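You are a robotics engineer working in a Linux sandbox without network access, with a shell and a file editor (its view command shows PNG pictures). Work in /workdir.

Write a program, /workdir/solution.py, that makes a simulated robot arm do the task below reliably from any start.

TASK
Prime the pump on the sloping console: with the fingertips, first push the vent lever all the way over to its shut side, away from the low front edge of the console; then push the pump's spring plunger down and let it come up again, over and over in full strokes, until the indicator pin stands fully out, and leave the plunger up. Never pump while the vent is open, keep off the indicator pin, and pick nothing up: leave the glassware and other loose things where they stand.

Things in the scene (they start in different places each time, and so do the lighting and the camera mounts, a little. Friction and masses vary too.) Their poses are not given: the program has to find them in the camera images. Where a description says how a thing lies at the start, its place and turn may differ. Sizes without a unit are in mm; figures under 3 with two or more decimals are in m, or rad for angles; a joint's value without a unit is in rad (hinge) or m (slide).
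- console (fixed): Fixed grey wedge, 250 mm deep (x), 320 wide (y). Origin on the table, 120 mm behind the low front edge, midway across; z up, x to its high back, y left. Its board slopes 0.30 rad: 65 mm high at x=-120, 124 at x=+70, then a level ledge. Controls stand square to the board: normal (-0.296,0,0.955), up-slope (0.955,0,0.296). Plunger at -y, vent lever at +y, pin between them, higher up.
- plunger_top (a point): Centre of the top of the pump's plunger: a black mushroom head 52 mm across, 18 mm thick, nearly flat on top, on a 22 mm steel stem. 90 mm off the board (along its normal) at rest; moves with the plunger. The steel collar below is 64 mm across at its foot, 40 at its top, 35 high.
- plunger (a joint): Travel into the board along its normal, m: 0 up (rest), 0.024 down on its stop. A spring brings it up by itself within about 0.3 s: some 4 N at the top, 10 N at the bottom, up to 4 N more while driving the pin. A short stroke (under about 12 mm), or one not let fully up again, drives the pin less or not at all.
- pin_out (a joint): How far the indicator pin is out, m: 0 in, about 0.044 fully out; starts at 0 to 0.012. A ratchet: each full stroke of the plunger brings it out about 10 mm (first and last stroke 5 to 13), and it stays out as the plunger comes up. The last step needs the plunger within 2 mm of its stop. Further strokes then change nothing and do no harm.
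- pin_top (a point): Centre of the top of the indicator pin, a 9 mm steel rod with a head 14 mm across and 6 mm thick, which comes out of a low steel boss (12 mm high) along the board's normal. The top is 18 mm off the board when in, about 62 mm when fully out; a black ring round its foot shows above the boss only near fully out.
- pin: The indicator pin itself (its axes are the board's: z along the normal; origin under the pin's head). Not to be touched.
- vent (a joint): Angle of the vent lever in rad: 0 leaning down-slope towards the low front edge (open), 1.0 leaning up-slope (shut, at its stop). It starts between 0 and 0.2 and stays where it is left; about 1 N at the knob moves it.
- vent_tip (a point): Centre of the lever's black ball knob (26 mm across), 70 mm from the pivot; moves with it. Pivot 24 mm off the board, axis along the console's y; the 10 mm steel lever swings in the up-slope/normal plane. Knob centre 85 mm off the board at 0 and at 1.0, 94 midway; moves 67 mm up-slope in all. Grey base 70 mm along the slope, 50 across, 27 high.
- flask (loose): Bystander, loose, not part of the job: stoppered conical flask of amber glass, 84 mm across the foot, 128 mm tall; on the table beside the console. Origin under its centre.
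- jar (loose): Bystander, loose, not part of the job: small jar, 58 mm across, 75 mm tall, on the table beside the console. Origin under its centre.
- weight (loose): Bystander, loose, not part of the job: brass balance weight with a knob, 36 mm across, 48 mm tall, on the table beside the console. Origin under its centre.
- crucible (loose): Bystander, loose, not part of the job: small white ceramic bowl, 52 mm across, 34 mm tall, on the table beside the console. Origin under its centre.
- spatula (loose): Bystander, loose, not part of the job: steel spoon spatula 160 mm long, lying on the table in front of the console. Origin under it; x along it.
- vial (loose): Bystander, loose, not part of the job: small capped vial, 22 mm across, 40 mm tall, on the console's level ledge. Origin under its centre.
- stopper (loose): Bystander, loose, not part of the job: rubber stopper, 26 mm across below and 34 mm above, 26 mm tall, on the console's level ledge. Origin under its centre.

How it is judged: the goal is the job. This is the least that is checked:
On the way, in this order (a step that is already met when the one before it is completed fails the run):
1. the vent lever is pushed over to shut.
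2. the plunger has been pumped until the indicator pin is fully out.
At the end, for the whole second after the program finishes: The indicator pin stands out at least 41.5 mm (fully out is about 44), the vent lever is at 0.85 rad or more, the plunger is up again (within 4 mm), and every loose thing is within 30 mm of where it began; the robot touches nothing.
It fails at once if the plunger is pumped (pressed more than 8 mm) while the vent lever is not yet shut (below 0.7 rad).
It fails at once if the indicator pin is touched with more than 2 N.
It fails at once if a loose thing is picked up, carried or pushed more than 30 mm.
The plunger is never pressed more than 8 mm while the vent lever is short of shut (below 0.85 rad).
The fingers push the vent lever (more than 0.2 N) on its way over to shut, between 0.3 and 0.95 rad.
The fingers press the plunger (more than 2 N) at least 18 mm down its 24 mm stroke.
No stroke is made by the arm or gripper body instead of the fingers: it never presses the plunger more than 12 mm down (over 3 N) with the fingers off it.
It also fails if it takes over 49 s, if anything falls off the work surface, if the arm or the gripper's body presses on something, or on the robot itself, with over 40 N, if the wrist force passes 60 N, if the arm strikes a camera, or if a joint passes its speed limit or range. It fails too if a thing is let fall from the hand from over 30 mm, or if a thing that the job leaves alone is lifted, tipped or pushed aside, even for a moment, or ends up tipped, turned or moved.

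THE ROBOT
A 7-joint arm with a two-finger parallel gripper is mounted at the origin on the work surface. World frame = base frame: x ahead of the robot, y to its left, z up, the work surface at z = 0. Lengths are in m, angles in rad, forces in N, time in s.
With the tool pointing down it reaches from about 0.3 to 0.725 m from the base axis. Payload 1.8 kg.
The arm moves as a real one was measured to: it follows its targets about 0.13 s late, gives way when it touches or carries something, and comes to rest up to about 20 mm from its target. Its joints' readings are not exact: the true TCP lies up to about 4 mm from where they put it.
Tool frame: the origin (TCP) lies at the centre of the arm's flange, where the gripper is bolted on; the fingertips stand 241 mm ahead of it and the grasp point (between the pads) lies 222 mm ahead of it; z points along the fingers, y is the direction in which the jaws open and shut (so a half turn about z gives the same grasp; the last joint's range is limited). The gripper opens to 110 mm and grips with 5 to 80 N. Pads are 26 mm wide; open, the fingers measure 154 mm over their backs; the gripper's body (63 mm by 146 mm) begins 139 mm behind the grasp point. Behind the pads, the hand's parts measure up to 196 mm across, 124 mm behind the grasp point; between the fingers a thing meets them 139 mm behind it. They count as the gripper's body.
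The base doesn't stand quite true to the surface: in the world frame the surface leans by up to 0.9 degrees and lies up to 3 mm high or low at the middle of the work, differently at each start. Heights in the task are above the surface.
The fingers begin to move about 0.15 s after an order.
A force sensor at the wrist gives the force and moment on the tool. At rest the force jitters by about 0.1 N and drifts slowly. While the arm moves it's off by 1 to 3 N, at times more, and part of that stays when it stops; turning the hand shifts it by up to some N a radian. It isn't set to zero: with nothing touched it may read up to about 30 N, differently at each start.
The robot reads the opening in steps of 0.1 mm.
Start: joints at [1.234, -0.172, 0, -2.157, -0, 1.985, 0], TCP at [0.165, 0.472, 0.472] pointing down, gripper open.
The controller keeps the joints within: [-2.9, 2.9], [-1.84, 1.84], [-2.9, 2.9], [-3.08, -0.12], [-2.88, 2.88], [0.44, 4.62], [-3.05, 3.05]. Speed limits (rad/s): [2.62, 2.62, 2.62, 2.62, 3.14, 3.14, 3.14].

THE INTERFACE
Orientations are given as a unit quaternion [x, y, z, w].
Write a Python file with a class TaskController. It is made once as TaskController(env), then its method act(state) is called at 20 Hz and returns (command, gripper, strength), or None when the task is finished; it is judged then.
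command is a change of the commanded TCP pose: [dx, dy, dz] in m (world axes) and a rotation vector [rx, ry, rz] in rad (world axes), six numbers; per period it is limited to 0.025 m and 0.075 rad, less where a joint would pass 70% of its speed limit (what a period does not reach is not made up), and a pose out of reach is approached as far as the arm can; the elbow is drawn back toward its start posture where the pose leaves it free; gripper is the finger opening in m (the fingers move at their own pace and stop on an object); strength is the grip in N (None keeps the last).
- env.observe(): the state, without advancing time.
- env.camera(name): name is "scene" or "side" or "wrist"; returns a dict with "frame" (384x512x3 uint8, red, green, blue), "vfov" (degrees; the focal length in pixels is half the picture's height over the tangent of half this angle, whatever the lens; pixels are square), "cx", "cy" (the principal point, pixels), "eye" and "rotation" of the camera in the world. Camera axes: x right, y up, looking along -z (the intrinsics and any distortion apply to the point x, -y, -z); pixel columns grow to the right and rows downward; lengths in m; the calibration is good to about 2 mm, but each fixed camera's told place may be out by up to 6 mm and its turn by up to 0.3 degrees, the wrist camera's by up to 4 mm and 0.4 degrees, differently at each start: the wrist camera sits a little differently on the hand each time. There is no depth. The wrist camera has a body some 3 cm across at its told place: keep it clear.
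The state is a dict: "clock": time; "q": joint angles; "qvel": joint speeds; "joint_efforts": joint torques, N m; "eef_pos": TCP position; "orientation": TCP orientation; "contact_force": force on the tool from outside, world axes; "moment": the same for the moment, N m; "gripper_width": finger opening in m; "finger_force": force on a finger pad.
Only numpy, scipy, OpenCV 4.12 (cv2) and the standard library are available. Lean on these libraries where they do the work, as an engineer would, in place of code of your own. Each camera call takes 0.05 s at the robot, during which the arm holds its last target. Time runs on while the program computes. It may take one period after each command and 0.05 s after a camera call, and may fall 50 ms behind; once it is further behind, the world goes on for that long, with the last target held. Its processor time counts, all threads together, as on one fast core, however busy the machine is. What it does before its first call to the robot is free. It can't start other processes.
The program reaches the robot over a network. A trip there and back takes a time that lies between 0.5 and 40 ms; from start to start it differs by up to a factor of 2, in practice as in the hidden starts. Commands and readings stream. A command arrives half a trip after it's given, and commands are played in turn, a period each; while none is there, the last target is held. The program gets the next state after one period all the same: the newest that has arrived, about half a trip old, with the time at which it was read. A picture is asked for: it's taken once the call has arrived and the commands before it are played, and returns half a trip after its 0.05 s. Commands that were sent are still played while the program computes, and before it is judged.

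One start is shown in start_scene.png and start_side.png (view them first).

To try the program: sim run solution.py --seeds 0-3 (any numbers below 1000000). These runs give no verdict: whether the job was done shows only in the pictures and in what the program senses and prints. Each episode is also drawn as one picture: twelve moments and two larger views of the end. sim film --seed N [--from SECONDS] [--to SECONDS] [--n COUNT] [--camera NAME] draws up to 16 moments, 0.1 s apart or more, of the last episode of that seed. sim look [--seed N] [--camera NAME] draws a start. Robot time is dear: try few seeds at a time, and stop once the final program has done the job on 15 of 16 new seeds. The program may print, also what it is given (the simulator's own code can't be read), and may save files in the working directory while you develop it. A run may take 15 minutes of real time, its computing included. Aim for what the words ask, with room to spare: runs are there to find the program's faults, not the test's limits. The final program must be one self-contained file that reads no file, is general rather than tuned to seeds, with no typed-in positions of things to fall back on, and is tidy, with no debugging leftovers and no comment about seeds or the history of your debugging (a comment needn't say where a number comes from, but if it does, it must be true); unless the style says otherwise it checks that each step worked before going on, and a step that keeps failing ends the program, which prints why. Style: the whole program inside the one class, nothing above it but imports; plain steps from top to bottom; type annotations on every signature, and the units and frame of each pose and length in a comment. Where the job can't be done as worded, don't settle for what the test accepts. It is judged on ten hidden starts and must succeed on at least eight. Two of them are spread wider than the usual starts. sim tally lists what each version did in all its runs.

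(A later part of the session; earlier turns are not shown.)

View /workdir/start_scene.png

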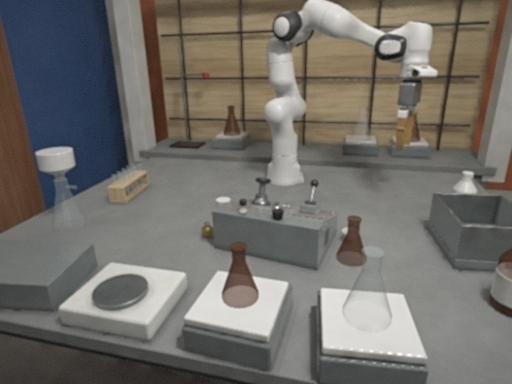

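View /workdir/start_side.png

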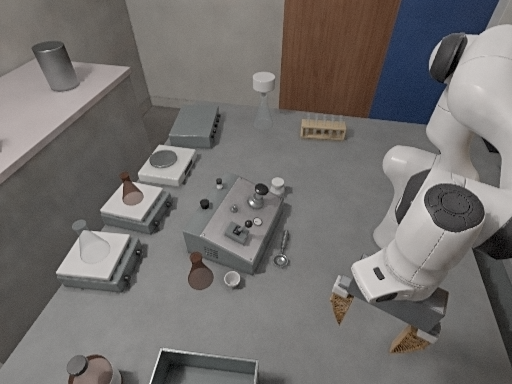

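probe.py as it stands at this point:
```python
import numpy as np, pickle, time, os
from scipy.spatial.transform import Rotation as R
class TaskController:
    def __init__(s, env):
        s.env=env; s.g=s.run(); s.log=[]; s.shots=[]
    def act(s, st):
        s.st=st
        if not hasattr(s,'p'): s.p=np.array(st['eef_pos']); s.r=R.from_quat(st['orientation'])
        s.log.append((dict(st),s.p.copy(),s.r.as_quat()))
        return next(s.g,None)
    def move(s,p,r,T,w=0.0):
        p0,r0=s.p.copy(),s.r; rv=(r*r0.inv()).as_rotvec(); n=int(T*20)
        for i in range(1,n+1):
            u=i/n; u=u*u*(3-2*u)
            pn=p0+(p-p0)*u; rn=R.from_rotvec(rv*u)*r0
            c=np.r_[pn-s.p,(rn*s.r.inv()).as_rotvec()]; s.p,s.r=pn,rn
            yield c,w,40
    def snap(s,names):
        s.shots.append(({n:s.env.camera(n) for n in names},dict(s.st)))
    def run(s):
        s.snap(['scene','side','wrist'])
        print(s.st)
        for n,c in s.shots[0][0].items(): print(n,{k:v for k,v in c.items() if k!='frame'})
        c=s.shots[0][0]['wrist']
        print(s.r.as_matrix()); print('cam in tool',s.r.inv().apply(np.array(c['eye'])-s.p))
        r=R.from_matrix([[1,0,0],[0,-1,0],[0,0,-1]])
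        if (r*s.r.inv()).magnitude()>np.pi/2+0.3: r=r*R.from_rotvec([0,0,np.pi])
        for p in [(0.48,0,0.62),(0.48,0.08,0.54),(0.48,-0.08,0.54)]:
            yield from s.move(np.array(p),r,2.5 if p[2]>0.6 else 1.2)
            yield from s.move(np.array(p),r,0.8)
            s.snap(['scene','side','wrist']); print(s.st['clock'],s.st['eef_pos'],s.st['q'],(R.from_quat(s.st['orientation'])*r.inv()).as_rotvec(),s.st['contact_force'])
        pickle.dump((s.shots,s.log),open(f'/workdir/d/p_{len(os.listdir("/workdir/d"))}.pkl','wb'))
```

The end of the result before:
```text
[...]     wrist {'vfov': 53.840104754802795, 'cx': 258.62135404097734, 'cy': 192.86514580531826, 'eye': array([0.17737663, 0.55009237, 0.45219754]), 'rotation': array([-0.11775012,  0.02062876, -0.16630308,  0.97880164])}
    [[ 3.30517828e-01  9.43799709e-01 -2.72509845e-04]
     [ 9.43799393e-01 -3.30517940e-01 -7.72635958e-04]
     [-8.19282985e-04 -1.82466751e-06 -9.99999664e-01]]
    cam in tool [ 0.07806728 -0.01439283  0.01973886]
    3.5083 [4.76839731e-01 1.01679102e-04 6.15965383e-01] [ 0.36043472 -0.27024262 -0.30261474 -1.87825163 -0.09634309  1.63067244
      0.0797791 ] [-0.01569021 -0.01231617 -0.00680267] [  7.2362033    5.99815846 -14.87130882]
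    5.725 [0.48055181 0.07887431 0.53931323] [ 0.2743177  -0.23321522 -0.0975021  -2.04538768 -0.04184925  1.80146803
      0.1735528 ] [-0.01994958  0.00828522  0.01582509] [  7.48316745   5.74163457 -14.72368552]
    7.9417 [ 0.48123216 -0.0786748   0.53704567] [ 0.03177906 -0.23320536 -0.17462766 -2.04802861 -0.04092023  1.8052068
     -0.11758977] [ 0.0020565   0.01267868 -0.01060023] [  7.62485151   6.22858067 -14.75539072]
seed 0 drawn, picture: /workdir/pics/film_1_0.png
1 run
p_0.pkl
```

```bash
cd /workdir; cat > show.py <<'E'
import pickle,sys,cv2,numpy as np
sh,log=pickle.load(open(sys.argv[1],'rb'))
im=[cv2.resize(s[0]['wrist']['frame'][:,:,::-1],(896,672),interpolation=cv2.INTER_CUBIC) for s in sh[1:]]+[cv2.resize(sh[1][0]['side']['frame'][:,:,::-1],(896,672))]
cv2.imwrite('m.png',np.vstack([np.hstack(im[0:2]),np.hstack(im[2:4])]))
E
python3 show.py d/p_0.pkl
```

View /workdir/m.png

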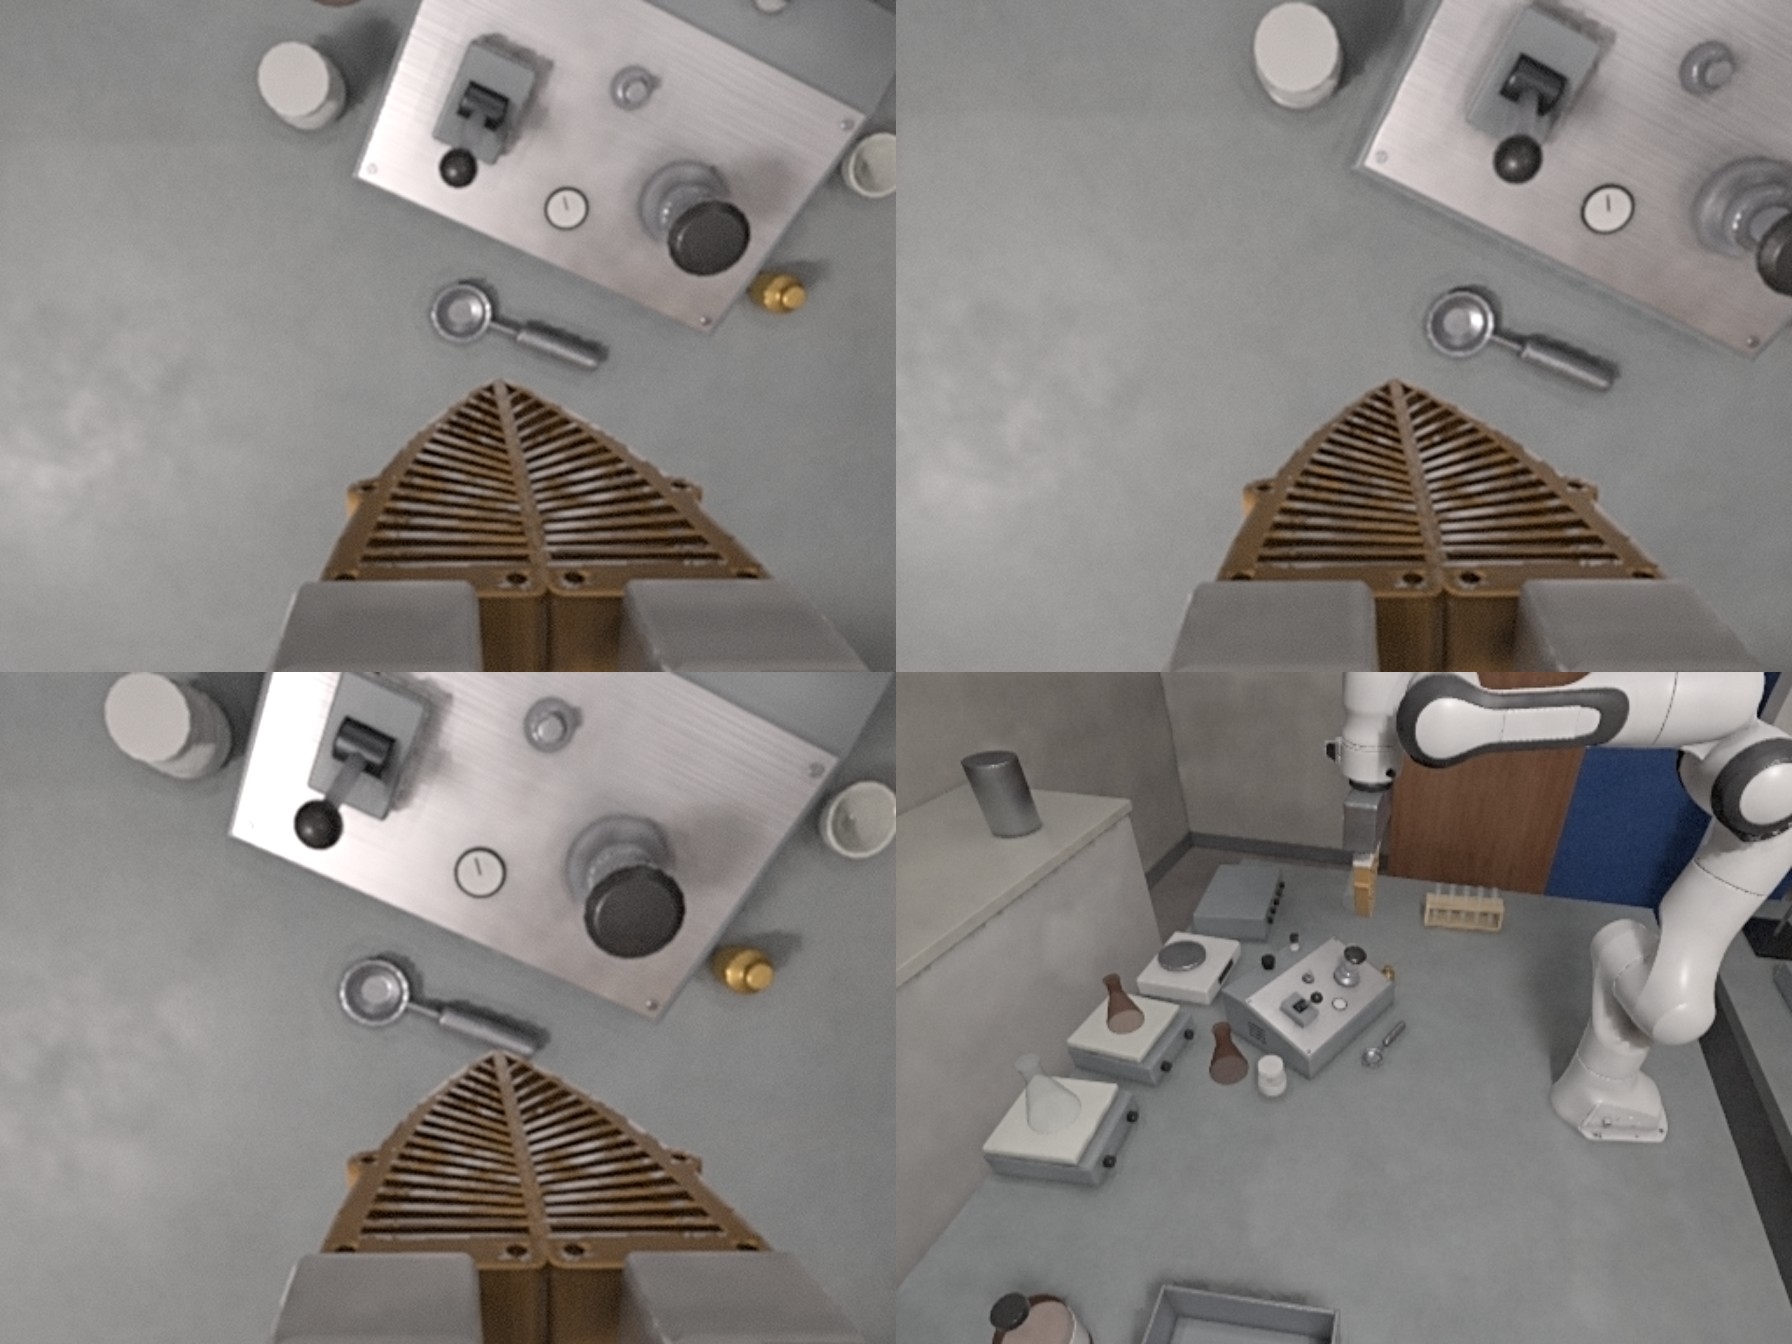

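```bash
cd /workdir; for s in $(seq 4 19); do sim look --seed $s --camera side >/dev/null; done; python3 -c "
import cv2,numpy as np
im=[cv2.resize(cv2.imread(f'pics/look_{i}.png')[110:350,110:350],(460,460),interpolation=cv2.INTER_CUBIC) for i in range(7,23)]
cv2.imwrite('m.png',np.vstack([np.hstack(im[i:i+4]) for i in range(0,16,4)]))"
```

View /workdir/m.png

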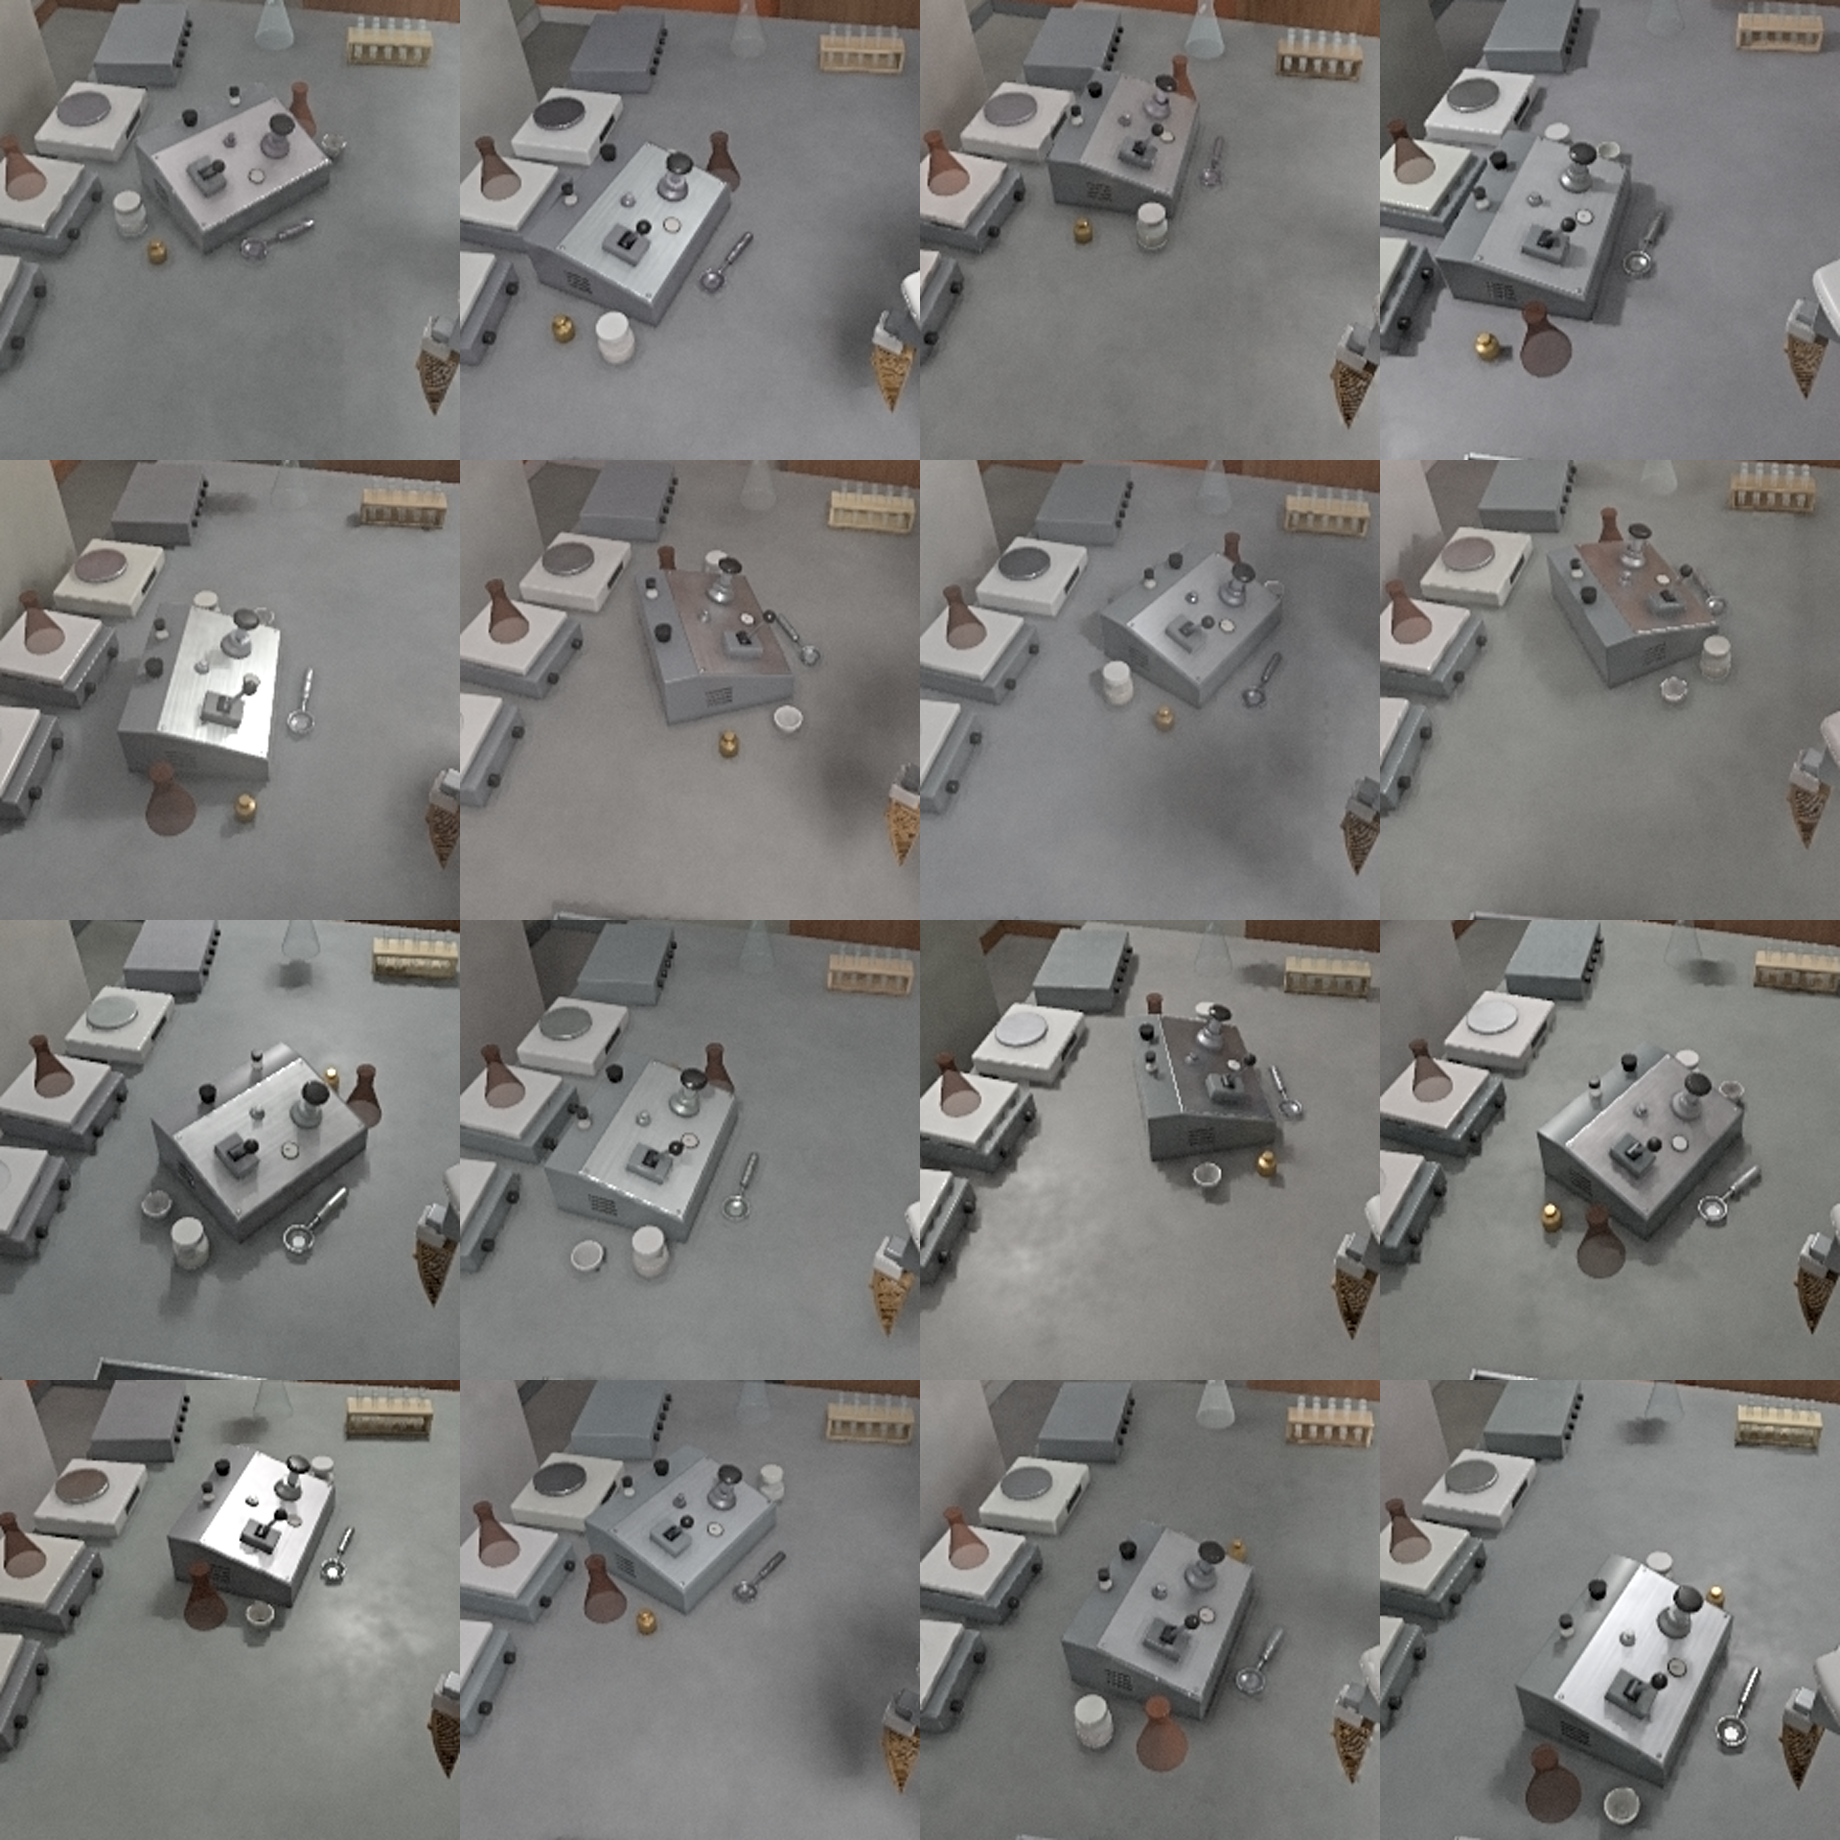

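```bash
cd /workdir; python3 - <<'E'
s=open('probe.py').read()
i=s.index('    def run(s)')
s=s[:i]+'''    def run(s):
        s.snap(['scene','side'])
        r=R.from_rotvec([0,-0.3,0])*R.from_matrix([[1,0,0],[0,-1,0],[0,0,-1]])
        for k,p in enumerate([(0.36,0.06,0.68),(0.36,-0.06,0.66)]):
            yield from s.move(np.array(p),r,2.0 if k==0 else 0.7,0.11)
            yield from s.move(np.array(p),r,0.5,0.11)
            s.snap(['wrist']); print(s.st['clock'],s.st['eef_pos'],s.st['q'],(R.from_quat(s.st['orientation'])*r.inv()).as_rotvec(),s.st['contact_force'])
        pickle.dump((s.shots,s.log),open(f'/workdir/d/s_{time.time_ns()}_{np.random.randint(1e6)}.pkl','wb'))
'''
open('probe.py','w').write(s)
E
sim run probe.py --seeds 4,8,11,14,16,19; ls d
python3 - <<'E'
import pickle,glob,cv2,numpy as np
im=[]
for f in sorted(glob.glob('/workdir/d/s_*')):
    sh,_=pickle.load(open(f,'rb'))
    im+=[s[0]['wrist']['frame'][:,:,::-1] for s in sh[1:]]
cv2.imwrite('/workdir/m.png',np.vstack([np.hstack(im[i:i+4]) for i in range(0,len(im),4)]))
E
```

View /workdir/m.png

```text
seed 4: ran (5.28 s)
  peaks (forces smoothed over 0.04 s; joint_speed as a share of its limit): {'wrist_N': 2.11, 'joint_speed': 0.26}
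  printed:
    2.625 [0.35745139 0.05854415 0.67417663] [ 0.47558762 -0.67714171 -0.18863027 -2.13589222 -0.21854241  1.76015468
      0.3080179 ] [-0.00775672 -0.0084645   0.01090315] [-10.54923099   1.575893    -3.46399965]
    3.9 [ 0.3648831  -0.05964953  0.65978189] [ 0.22830458 -0.67507337 -0.25911527 -2.15765004 -0.17840788  1.78323174
      0.02112607] [-0.01115631  0.01652317 -0.00884511] [-10.57736155   1.66254741  -4.09431921]
seed 8: ran (5.27 s)
  peaks (forces smoothed over 0.04 s; joint_speed as a share of its limit): {'wrist_N': 2.14, 'joint_speed': 0.26}
  printed:
    2.625 [0.35741957 0.05855328 0.67416966] [ 0.47559399 -0.67723365 -0.18859321 -2.13597477 -0.21855997  1.76014278
      0.30796658] [-0.00779708 -0.00847331  0.01099416] [-1.39229198  3.38196873  6.20136759]
    3.8917 [ 0.36484791 -0.05965145  0.65979086] [ 0.22828361 -0.67517289 -0.2590931  -2.15769465 -0.17842002  1.78318464
      0.02108812] [-0.01117189  0.01651427 -0.00880704] [-1.07617346  3.59329786  6.65492528]
seed 11: ran (5.25 s)
  peaks (forces smoothed over 0.04 s; joint_speed as a share of its limit): {'wrist_N': 2.11, 'joint_speed': 0.26}
  printed:
    2.6167 [0.35742162 0.05855768 0.67420888] [ 0.47561826 -0.67721142 -0.18858781 -2.13587648 -0.21859575  1.76012983
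      0.307994  ] [-0.00780866 -0.00854627  0.01097977] [-8.4223039   5.08580624 -5.37139745]
    3.8833 [ 0.36485196 -0.05962324  0.6598227 ] [ 0.22832939 -0.67515297 -0.25906171 -2.15761318 -0.17840355  1.7831531
      0.02111119] [-0.01117118  0.01648008 -0.00877151] [-7.98075677  5.75854662 -5.58279368]
seed 14: ran (5.28 s)
  peaks (forces smoothed over 0.04 s; joint_speed as a share of its limit): {'wrist_N': 2.13, 'joint_speed': 0.26}
  printed:
    2.6333 [0.35737792 0.05857032 0.67420529] [ 0.47561505 -0.677325   -0.18852735 -2.13596231 -0.21860935  1.76008232
      0.30793649] [-0.00786189 -0.00854287  0.01108267] [ 5.59688588  4.70379079 -2.73472432]
    3.9 [ 0.36481835 -0.05963179  0.65980301] [ 0.22828004 -0.67526578 -0.25903969 -2.157741   -0.17843909  1.78316851
      0.02101679] [-0.01122442  0.01647794 -0.00869528] [ 5.68538185  5.4622097  -2.23167197]
seed 16: ran (5.26 s)
  peaks (forces smoothed over 0.04 s; joint_speed as a share of its limit): {'wrist_N': 2.14, 'joint_speed': 0.26}
  printed:
    2.6167 [0.3574407  0.05856127 0.6742041 ] [ 0.47560533 -0.67715376 -0.18858808 -2.13585058 -0.21859158  1.76015232
      0.30796641] [-0.00782424 -0.00853919  0.01099263] [ 3.26064469 -0.08044664  4.74555428]
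    3.8833 [ 0.36486375 -0.05963913  0.65981376] [ 0.22829094 -0.67511935 -0.25907195 -2.15761601 -0.17840057  1.78319531
      0.02110902] [-0.0111694   0.01647518 -0.00881449] [ 3.54914671 -0.3074497   5.72965688]
seed 19: ran (5.25 s)
  peaks (forces smoothed over 0.04 s; joint_speed as a share of its limit): {'wrist_N': 2.12, 'joint_speed': 0.26}
  printed:
    2.6167 [0.35741238 0.05855867 0.6741885 ] [ 0.4756271  -0.67725471 -0.18859565 -2.13595411 -0.21857257  1.76015697
      0.30798295] [-0.00778241 -0.00852832  0.01100719] [ -3.69301159 -10.12070003   9.58198385]
    3.8833 [ 0.36482747 -0.05962787  0.65980419] [ 0.22833756 -0.675251   -0.25907856 -2.15772558 -0.17841798  1.78318776
      0.0210858 ] [-0.01116276  0.01646323 -0.00873457] [-3.50825575 -9.2746053   9.84235181]
seed 4 drawn, picture: /workdir/pics/film_7_4.png
seed 8 drawn, picture: /workdir/pics/film_7_8.png
seed 11 drawn, picture: /workdir/pics/film_7_11.png
seed 14 drawn, picture: /workdir/pics/film_7_14.png
seed 16 drawn, picture: /workdir/pics/film_7_16.png
seed 19 drawn, picture: /workdir/pics/film_7_19.png
6 run
p_0.pkl
s_1799223688631993685_212022.pkl
s_1799223688754401807_201756.pkl
s_1799223689280953846_126742.pkl
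s_1799223689317165044_831478.pkl
s_1799223694050889782_588658.pkl
s_1799223694629742477_585384.pkl
```

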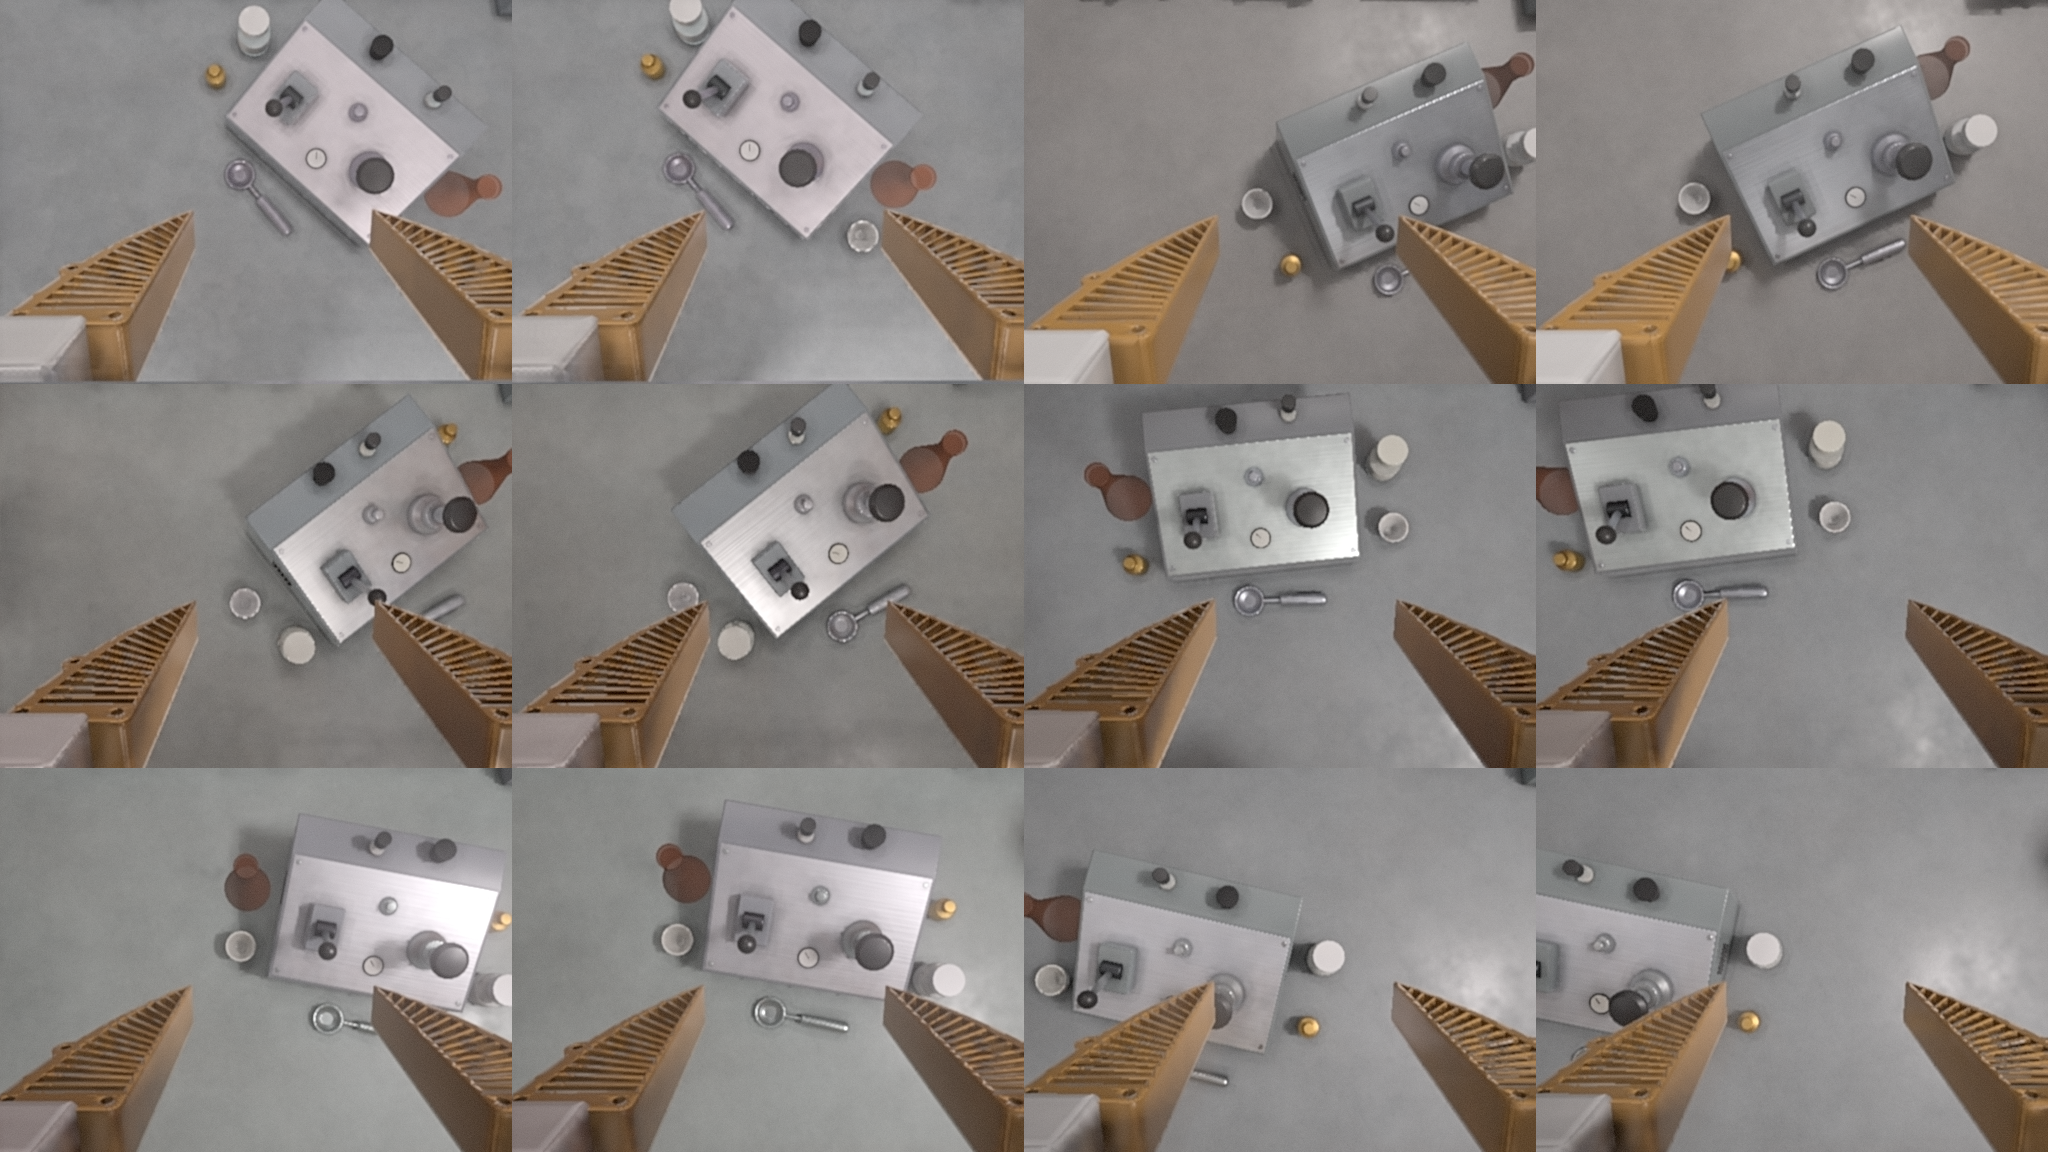

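```bash
cd /workdir; cat > lay.py <<'E'
import pickle,glob,cv2,numpy as np
from scipy.spatial.transform import Rotation as R
from scipy.optimize import least_squares,minimize
from scipy.ndimage import map_coordinates as mc
def proj(c,P):
    q=(P-c['eye'])@R.from_quat(c['rotation']).as_matrix(); f=192/np.tan(np.radians(c['vfov'])/2)
    return np.stack([c['cx']+f*q[...,0]/-q[...,2],c['cy']+f*q[...,1]/q[...,2]],-1)
U=np.array([np.cos(.3),0,np.sin(.3)]);N=np.array([-np.sin(.3),0,np.cos(.3)]);Y=np.array([0,1.,0])
O=np.array([0,0,0.065+0.12*np.tan(.3)])
def W(p,B):
    B=np.asarray(B); L=O+B[...,:1]*U+B[...,1:2]*Y+B[...,2:]*N
    return L@R.from_euler('z',p[2]).as_matrix().T+[p[0],p[1],p[3]]
a,b=-.12/np.cos(.3),.07/np.cos(.3)
C=np.array([[a,.16,0],[a,-.16,0],[b,.16,0],[b,-.16,0]])
clicks=[(1,[(659,108),(806,238),(733,7),(893,145)]),(1,[(1772,269),(1954,182),(1722,152),(1917,65)]),(1,[(777,638),(928,516),(701,542),(864,420)]),(0,[(1168,577),(1359,557),(1148,452),(1353,433)]),(1,[(703,969),(906,999),(721,846),(935,879)]),(0,[(1074,1008),(1266,1053),(1085,893),(1290,937)])]
out=[]
for f,(k,cl) in zip(sorted(glob.glob('d/s_*')),clicks):
    sh,_=pickle.load(open(f,'rb')); c=sh[1+k][0]['wrist']; cl=np.array(cl,float)%[512,384]
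    r=least_squares(lambda p:(proj(c,W(p,C))-cl).ravel(),[.55,0,0,0]); p=r.x; print(p.round(4),r.fun.round(1))
    def tri(rad,h,g,sg):
        cs=[s[0]['wrist'] for s in sh[1:]]
        cs=[cs[k]]
        th=np.linspace(0,6.283,48,endpoint=False); D=np.c_[np.cos(th),np.sin(th),0*th]
        def cost(x):
            t=0
            for c in cs:
                G=cv2.GaussianBlur(cv2.cvtColor(c['frame'],cv2.COLOR_RGB2GRAY).astype('f4'),(0,0),.8)
                i,o=[mc(G,proj(c,W(p,np.r_[x[:2],h]+D*(x[2]+d))).T[::-1],order=1) for d in(-.0015,.0015)]
                t-=np.tanh(sg*(o-i)/40).mean()
            return t
        best=min([(cost([g[0]+i,g[1]+j,rad]),g[0]+i,g[1]+j) for i in np.arange(-.015,.016,.003) for j in np.arange(-.015,.016,.003)])
        r=minimize(cost,[best[1],best[2],rad],method='Nelder-Mead'); return (r.x*1e3).round(1),round(r.fun,2)
    print('   plunger',tri(.026,.081,(-.025,-.085),1),'gauge',tri(.017,.003,(-.08,0),1),'knob',tri(.013,.087,(-.055,.095),1))
    s,y=np.meshgrid(np.arange(.1,-.14,-.0005),np.arange(.18,-.18,-.0005),indexing='ij')
    uv=proj(c,W(p,np.stack([s,y,0*s],-1))).astype('f4')
    im=cv2.remap(c['frame'][:,:,::-1],uv[...,0],uv[...,1],cv2.INTER_CUBIC)
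    for v in range(0,720,100): im[::6,v+60:v+61]=(0,0,255)
    for v in range(0,480,100): im[v,::6]=(0,0,255)
    out.append(im)
cv2.imwrite('m.png',np.vstack([np.hstack(out[i:i+2]) for i in range(0,6,2)]))
E
python3 lay.py
```

View /workdir/m.png

```text
[ 0.5953 -0.0694 -0.7311 -0.0214] [ 0.6  1.1 -0.6 -0.1  0.  -1.  -0.1  0.1]
   plunger (array([-34.9, -75.8,  26.4]), np.float64(-0.85)) gauge (array([-77.2,  -0. ,  19.1]), np.float64(-0.58)) knob (array([-58.2,  96.4,  13. ]), np.float64(-0.9))
[ 0.53   -0.1167  0.4168 -0.0116] [ 2.4 -2.8  0.5  2.  -2.6  0.9 -0.1 -0.1]
   plunger (array([-34.7, -78.4,  26.1]), np.float64(-0.64)) gauge (array([-74.5,  -0. ,  18.9]), np.float64(-0.45)) knob (array([-55.9,  89.9,  12.9]), np.float64(-0.82))
[ 0.566  -0.1164  0.6606 -0.0357] [ 0.9 -0.8 -2.2  3.2  0.7  1.3  0.5 -3.5]
   plunger (array([-33.5, -83.1,  27.2]), np.float64(-0.86)) gauge (array([-74.7,  -2.9,  18.8]), np.float64(-0.75)) knob (array([-53.4,  91.1,  13.3]), np.float64(-0.95))
[ 0.6168  0.1144  0.1108 -0.0166] [ 0.6 -0.4 -0.1  0.7 -0.3  0.1 -0.1 -0.4]
   plunger (array([-33.2, -76.9,  25.7]), np.float64(-0.95)) gauge (array([-75.7,  -0. ,  18.4]), np.float64(-0.68)) knob (array([-59. ,  93.4,  12.6]), np.float64(-0.86))
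[ 0.5492 -0.1261 -0.161  -0.0117] [ 3.5  2.4 -3.   2.7 -0.2 -2.5 -0.2 -2.3]
   plunger (array([-36.4, -74.3,  26. ]), np.float64(-0.83)) gauge (array([-61.3,  -5.7,  19.1]), np.float64(-0.14)) knob (array([-51.3,  96.6,  12.8]), np.float64(-0.83))
[ 0.4797  0.2304 -0.2082 -0.0164] [ 0.9  2.7 -1.8  0.2  0.8 -2.   0.1 -0.7]
   plunger (array([-10.5, -97.2,  23.9]), np.float64(-0.2)) gauge (array([-84.1, -10.4,  19.2]), np.float64(-0.33)) knob (array([-60.1,  95.5,  14.1]), np.float64(-0.85))
```

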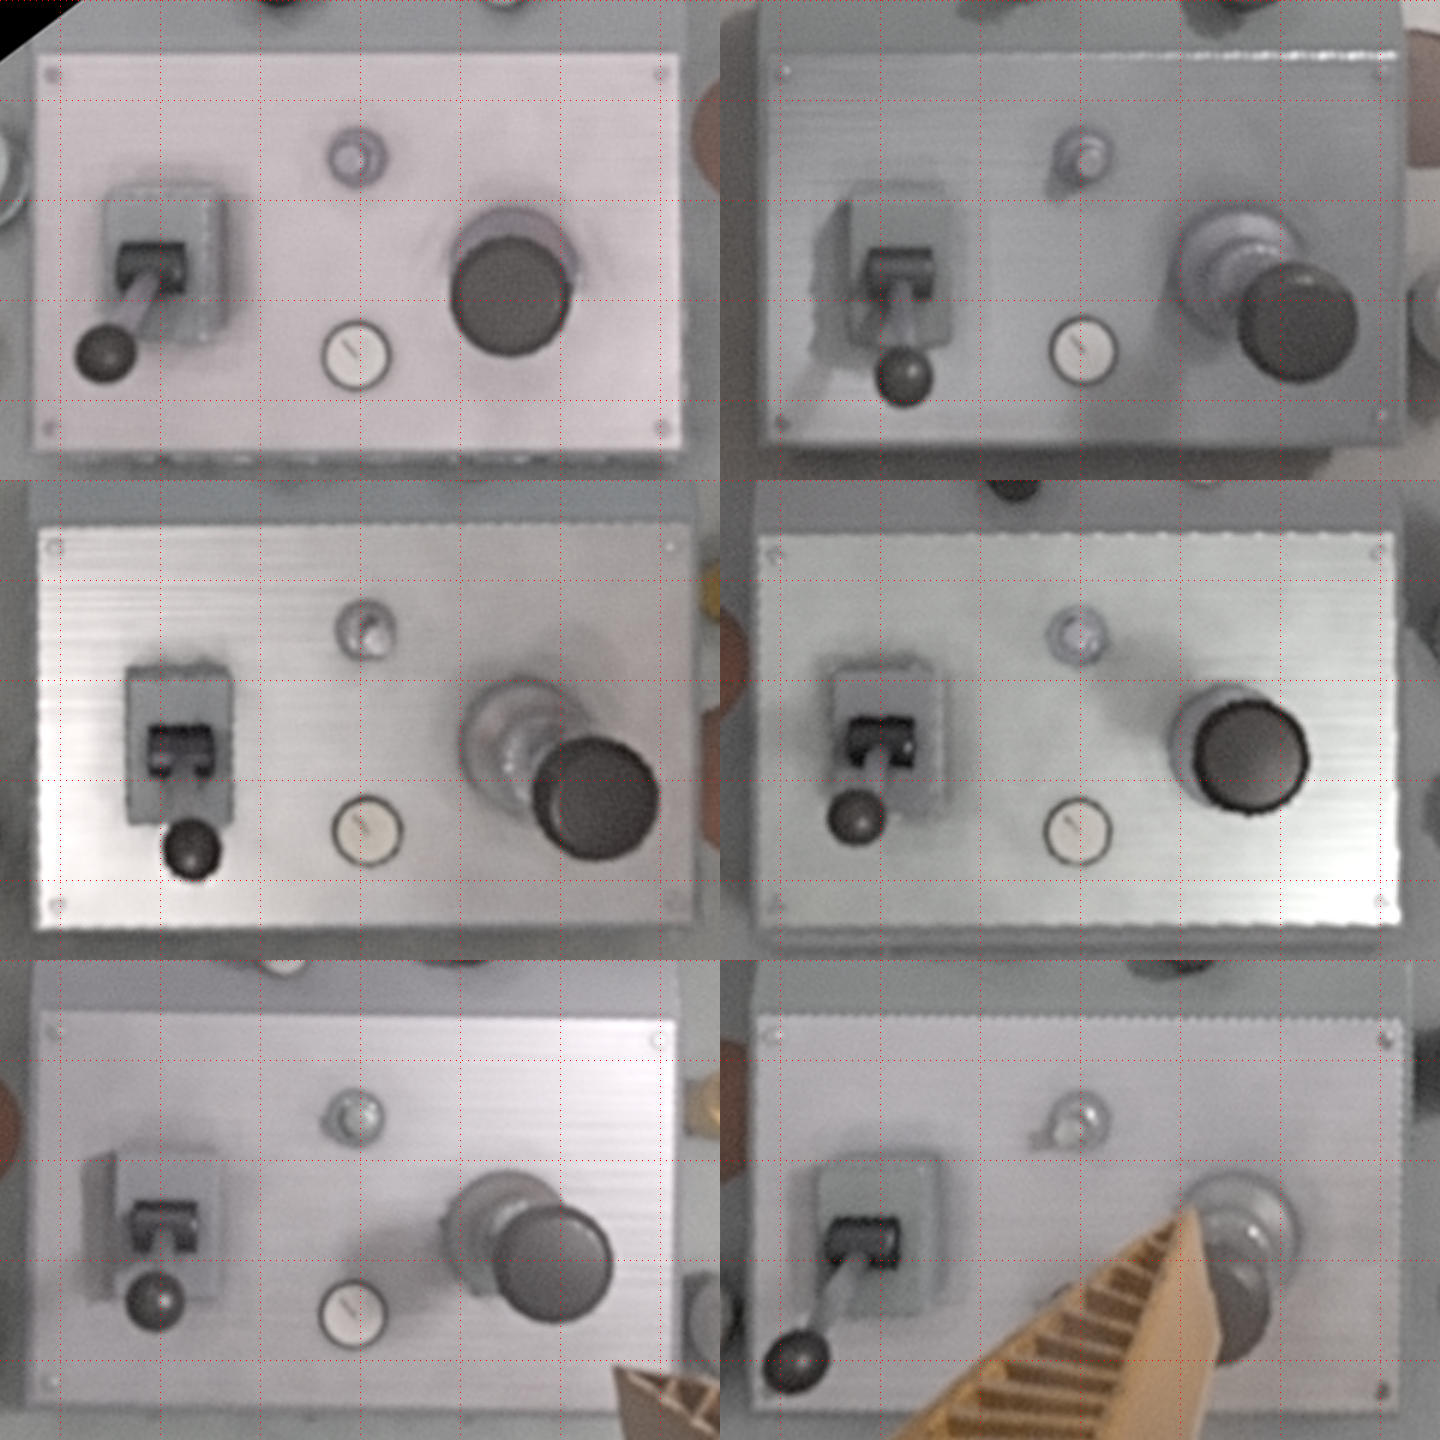

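```bash
cd /workdir; cat > lay2.py <<'E'
exec(open('lay.py').read().split('out=[]')[0])
data=[]
for f,(k,cl) in zip(sorted(glob.glob('d/s_*')),clicks):
    sh,_=pickle.load(open(f,'rb')); c=sh[1+k][0]['wrist']; cl=np.array(cl,float)%[512,384]
    r=least_squares(lambda p:(proj(c,W(np.r_[p,0],C*[.97,.97,1]))-cl).ravel(),[.55,0,0]); data.append([[s[0]['wrist'] for s in sh[1:]],np.r_[r.x,0]])
for cs,p in data:
    for c in cs: c['G']=cv2.GaussianBlur(cv2.cvtColor(c['frame'],cv2.COLOR_RGB2GRAY).astype('f4'),(0,0),.8)
th=np.linspace(0,6.283,32,endpoint=False); D=np.c_[np.cos(th),np.sin(th),0*th]
names='hw half ps py ph gs gr ls ly bs br'.split()
def model(L):
    hw,half,ps,py,ph,gs,gr,ls,ly,bs,br=L; m=(a+b)/2
    def rect(s,y,h,ds,dy,n):
        t=np.linspace(-.9,.9,n); o=np.ones(n)
        P=np.r_[np.c_[o,t],np.c_[-o,t],np.c_[t,o],np.c_[t,-o]]; Nn=np.r_[np.c_[o,0*o],np.c_[-o,0*o],np.c_[0*o,o],np.c_[0*o,-o]]
        return np.c_[P*[ds,dy]+[s,y],np.full(4*n,h)],np.c_[Nn,np.zeros(4*n)]
    parts=[(*rect(m,0,.001,half,hw,16),0),([ps,py,ph]+.026*D,D,1),([gs,0,.003]+gr*D,D,-1),(*rect(ls,ly,.027,.035,.025,6),0),([bs,0,.006]+br*D,D,0)]
    return np.vstack([p[0] for p in parts]),np.vstack([p[1] for p in parts]),np.concatenate([np.full(len(p[0]),p[2]) for p in parts])
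def cost(cs,p,M,d=.0015):
    P,Nn,sg=M;t=0
    for c in cs:
        i,o=[mc(c['G'],proj(c,W(p,P+e*Nn)).T[::-1],order=1,mode='nearest') for e in(-d,d)]
        v=np.tanh((o-i)/30); t-=np.where(sg==0,abs(v),v*sg).mean()
    return t
L=np.array([.155,.096,-.032,-.075,.081,-.075,.0145,-.03,.09,.02,.014])
for it in range(5):
    M=model(L); dd=.003 if it==0 else .0015
    for e in data:
        e[1]=minimize(lambda p:cost(e[0],p,M,dd),e[1],method='Nelder-Mead',options=dict(initial_simplex=e[1]+np.r_[np.zeros((1,4)),np.diag([.003,.003,.02,.003])])).x
    L=minimize(lambda L:sum(cost(*e,model(L),dd) for e in data),L,method='Nelder-Mead',options=dict(initial_simplex=L+np.r_[np.zeros((1,11)),np.eye(11)*.002],xatol=1e-4,fatol=1e-3)).x
    print(dict(zip(names,(L*1e3).round(1).tolist())))
for e in data: print(e[1].round(4),cost(*e,model(L)))
pickle.dump([e[1] for e in data],open('truth.pkl','wb'))
E
python3 lay2.py
```

```text
{'hw': 155.4, 'half': 94.8, 'ps': -34.4, 'py': -75.3, 'ph': 79.0, 'gs': -75.0, 'gr': 13.0, 'ls': -30.3, 'ly': 89.9, 'bs': 20.1, 'br': 16.0}
{'hw': 155.1, 'half': 95.0, 'ps': -34.9, 'py': -75.5, 'ph': 78.4, 'gs': -75.2, 'gr': 13.3, 'ls': -30.4, 'ly': 89.7, 'bs': 19.8, 'br': 15.7}
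{'hw': 155.0, 'half': 94.9, 'ps': -35.2, 'py': -75.4, 'ph': 78.4, 'gs': -75.3, 'gr': 13.3, 'ls': -30.5, 'ly': 89.6, 'bs': 19.6, 'br': 15.7}
{'hw': 155.0, 'half': 94.8, 'ps': -35.3, 'py': -75.5, 'ph': 78.3, 'gs': -75.4, 'gr': 13.4, 'ls': -30.6, 'ly': 89.6, 'bs': 19.5, 'br': 15.7}
{'hw': 155.0, 'half': 94.7, 'ps': -35.4, 'py': -75.3, 'ph': 78.5, 'gs': -75.5, 'gr': 13.4, 'ls': -30.6, 'ly': 89.6, 'bs': 19.4, 'br': 15.7}
[ 5.911e-01 -6.860e-02 -7.282e-01 -3.000e-04] -1.4771595227484005
[ 0.5301 -0.1157  0.4088  0.0026] -1.0948876340256033
[ 0.5635 -0.1119  0.6648 -0.0032] -1.4545931061688664
[0.6145 0.115  0.1162 0.0027] -1.3906148437552317
[ 0.5467 -0.1213 -0.1706  0.0044] -1.4020634830281462
[ 0.4796  0.2248 -0.2143  0.0072] -0.8383578687938533
```

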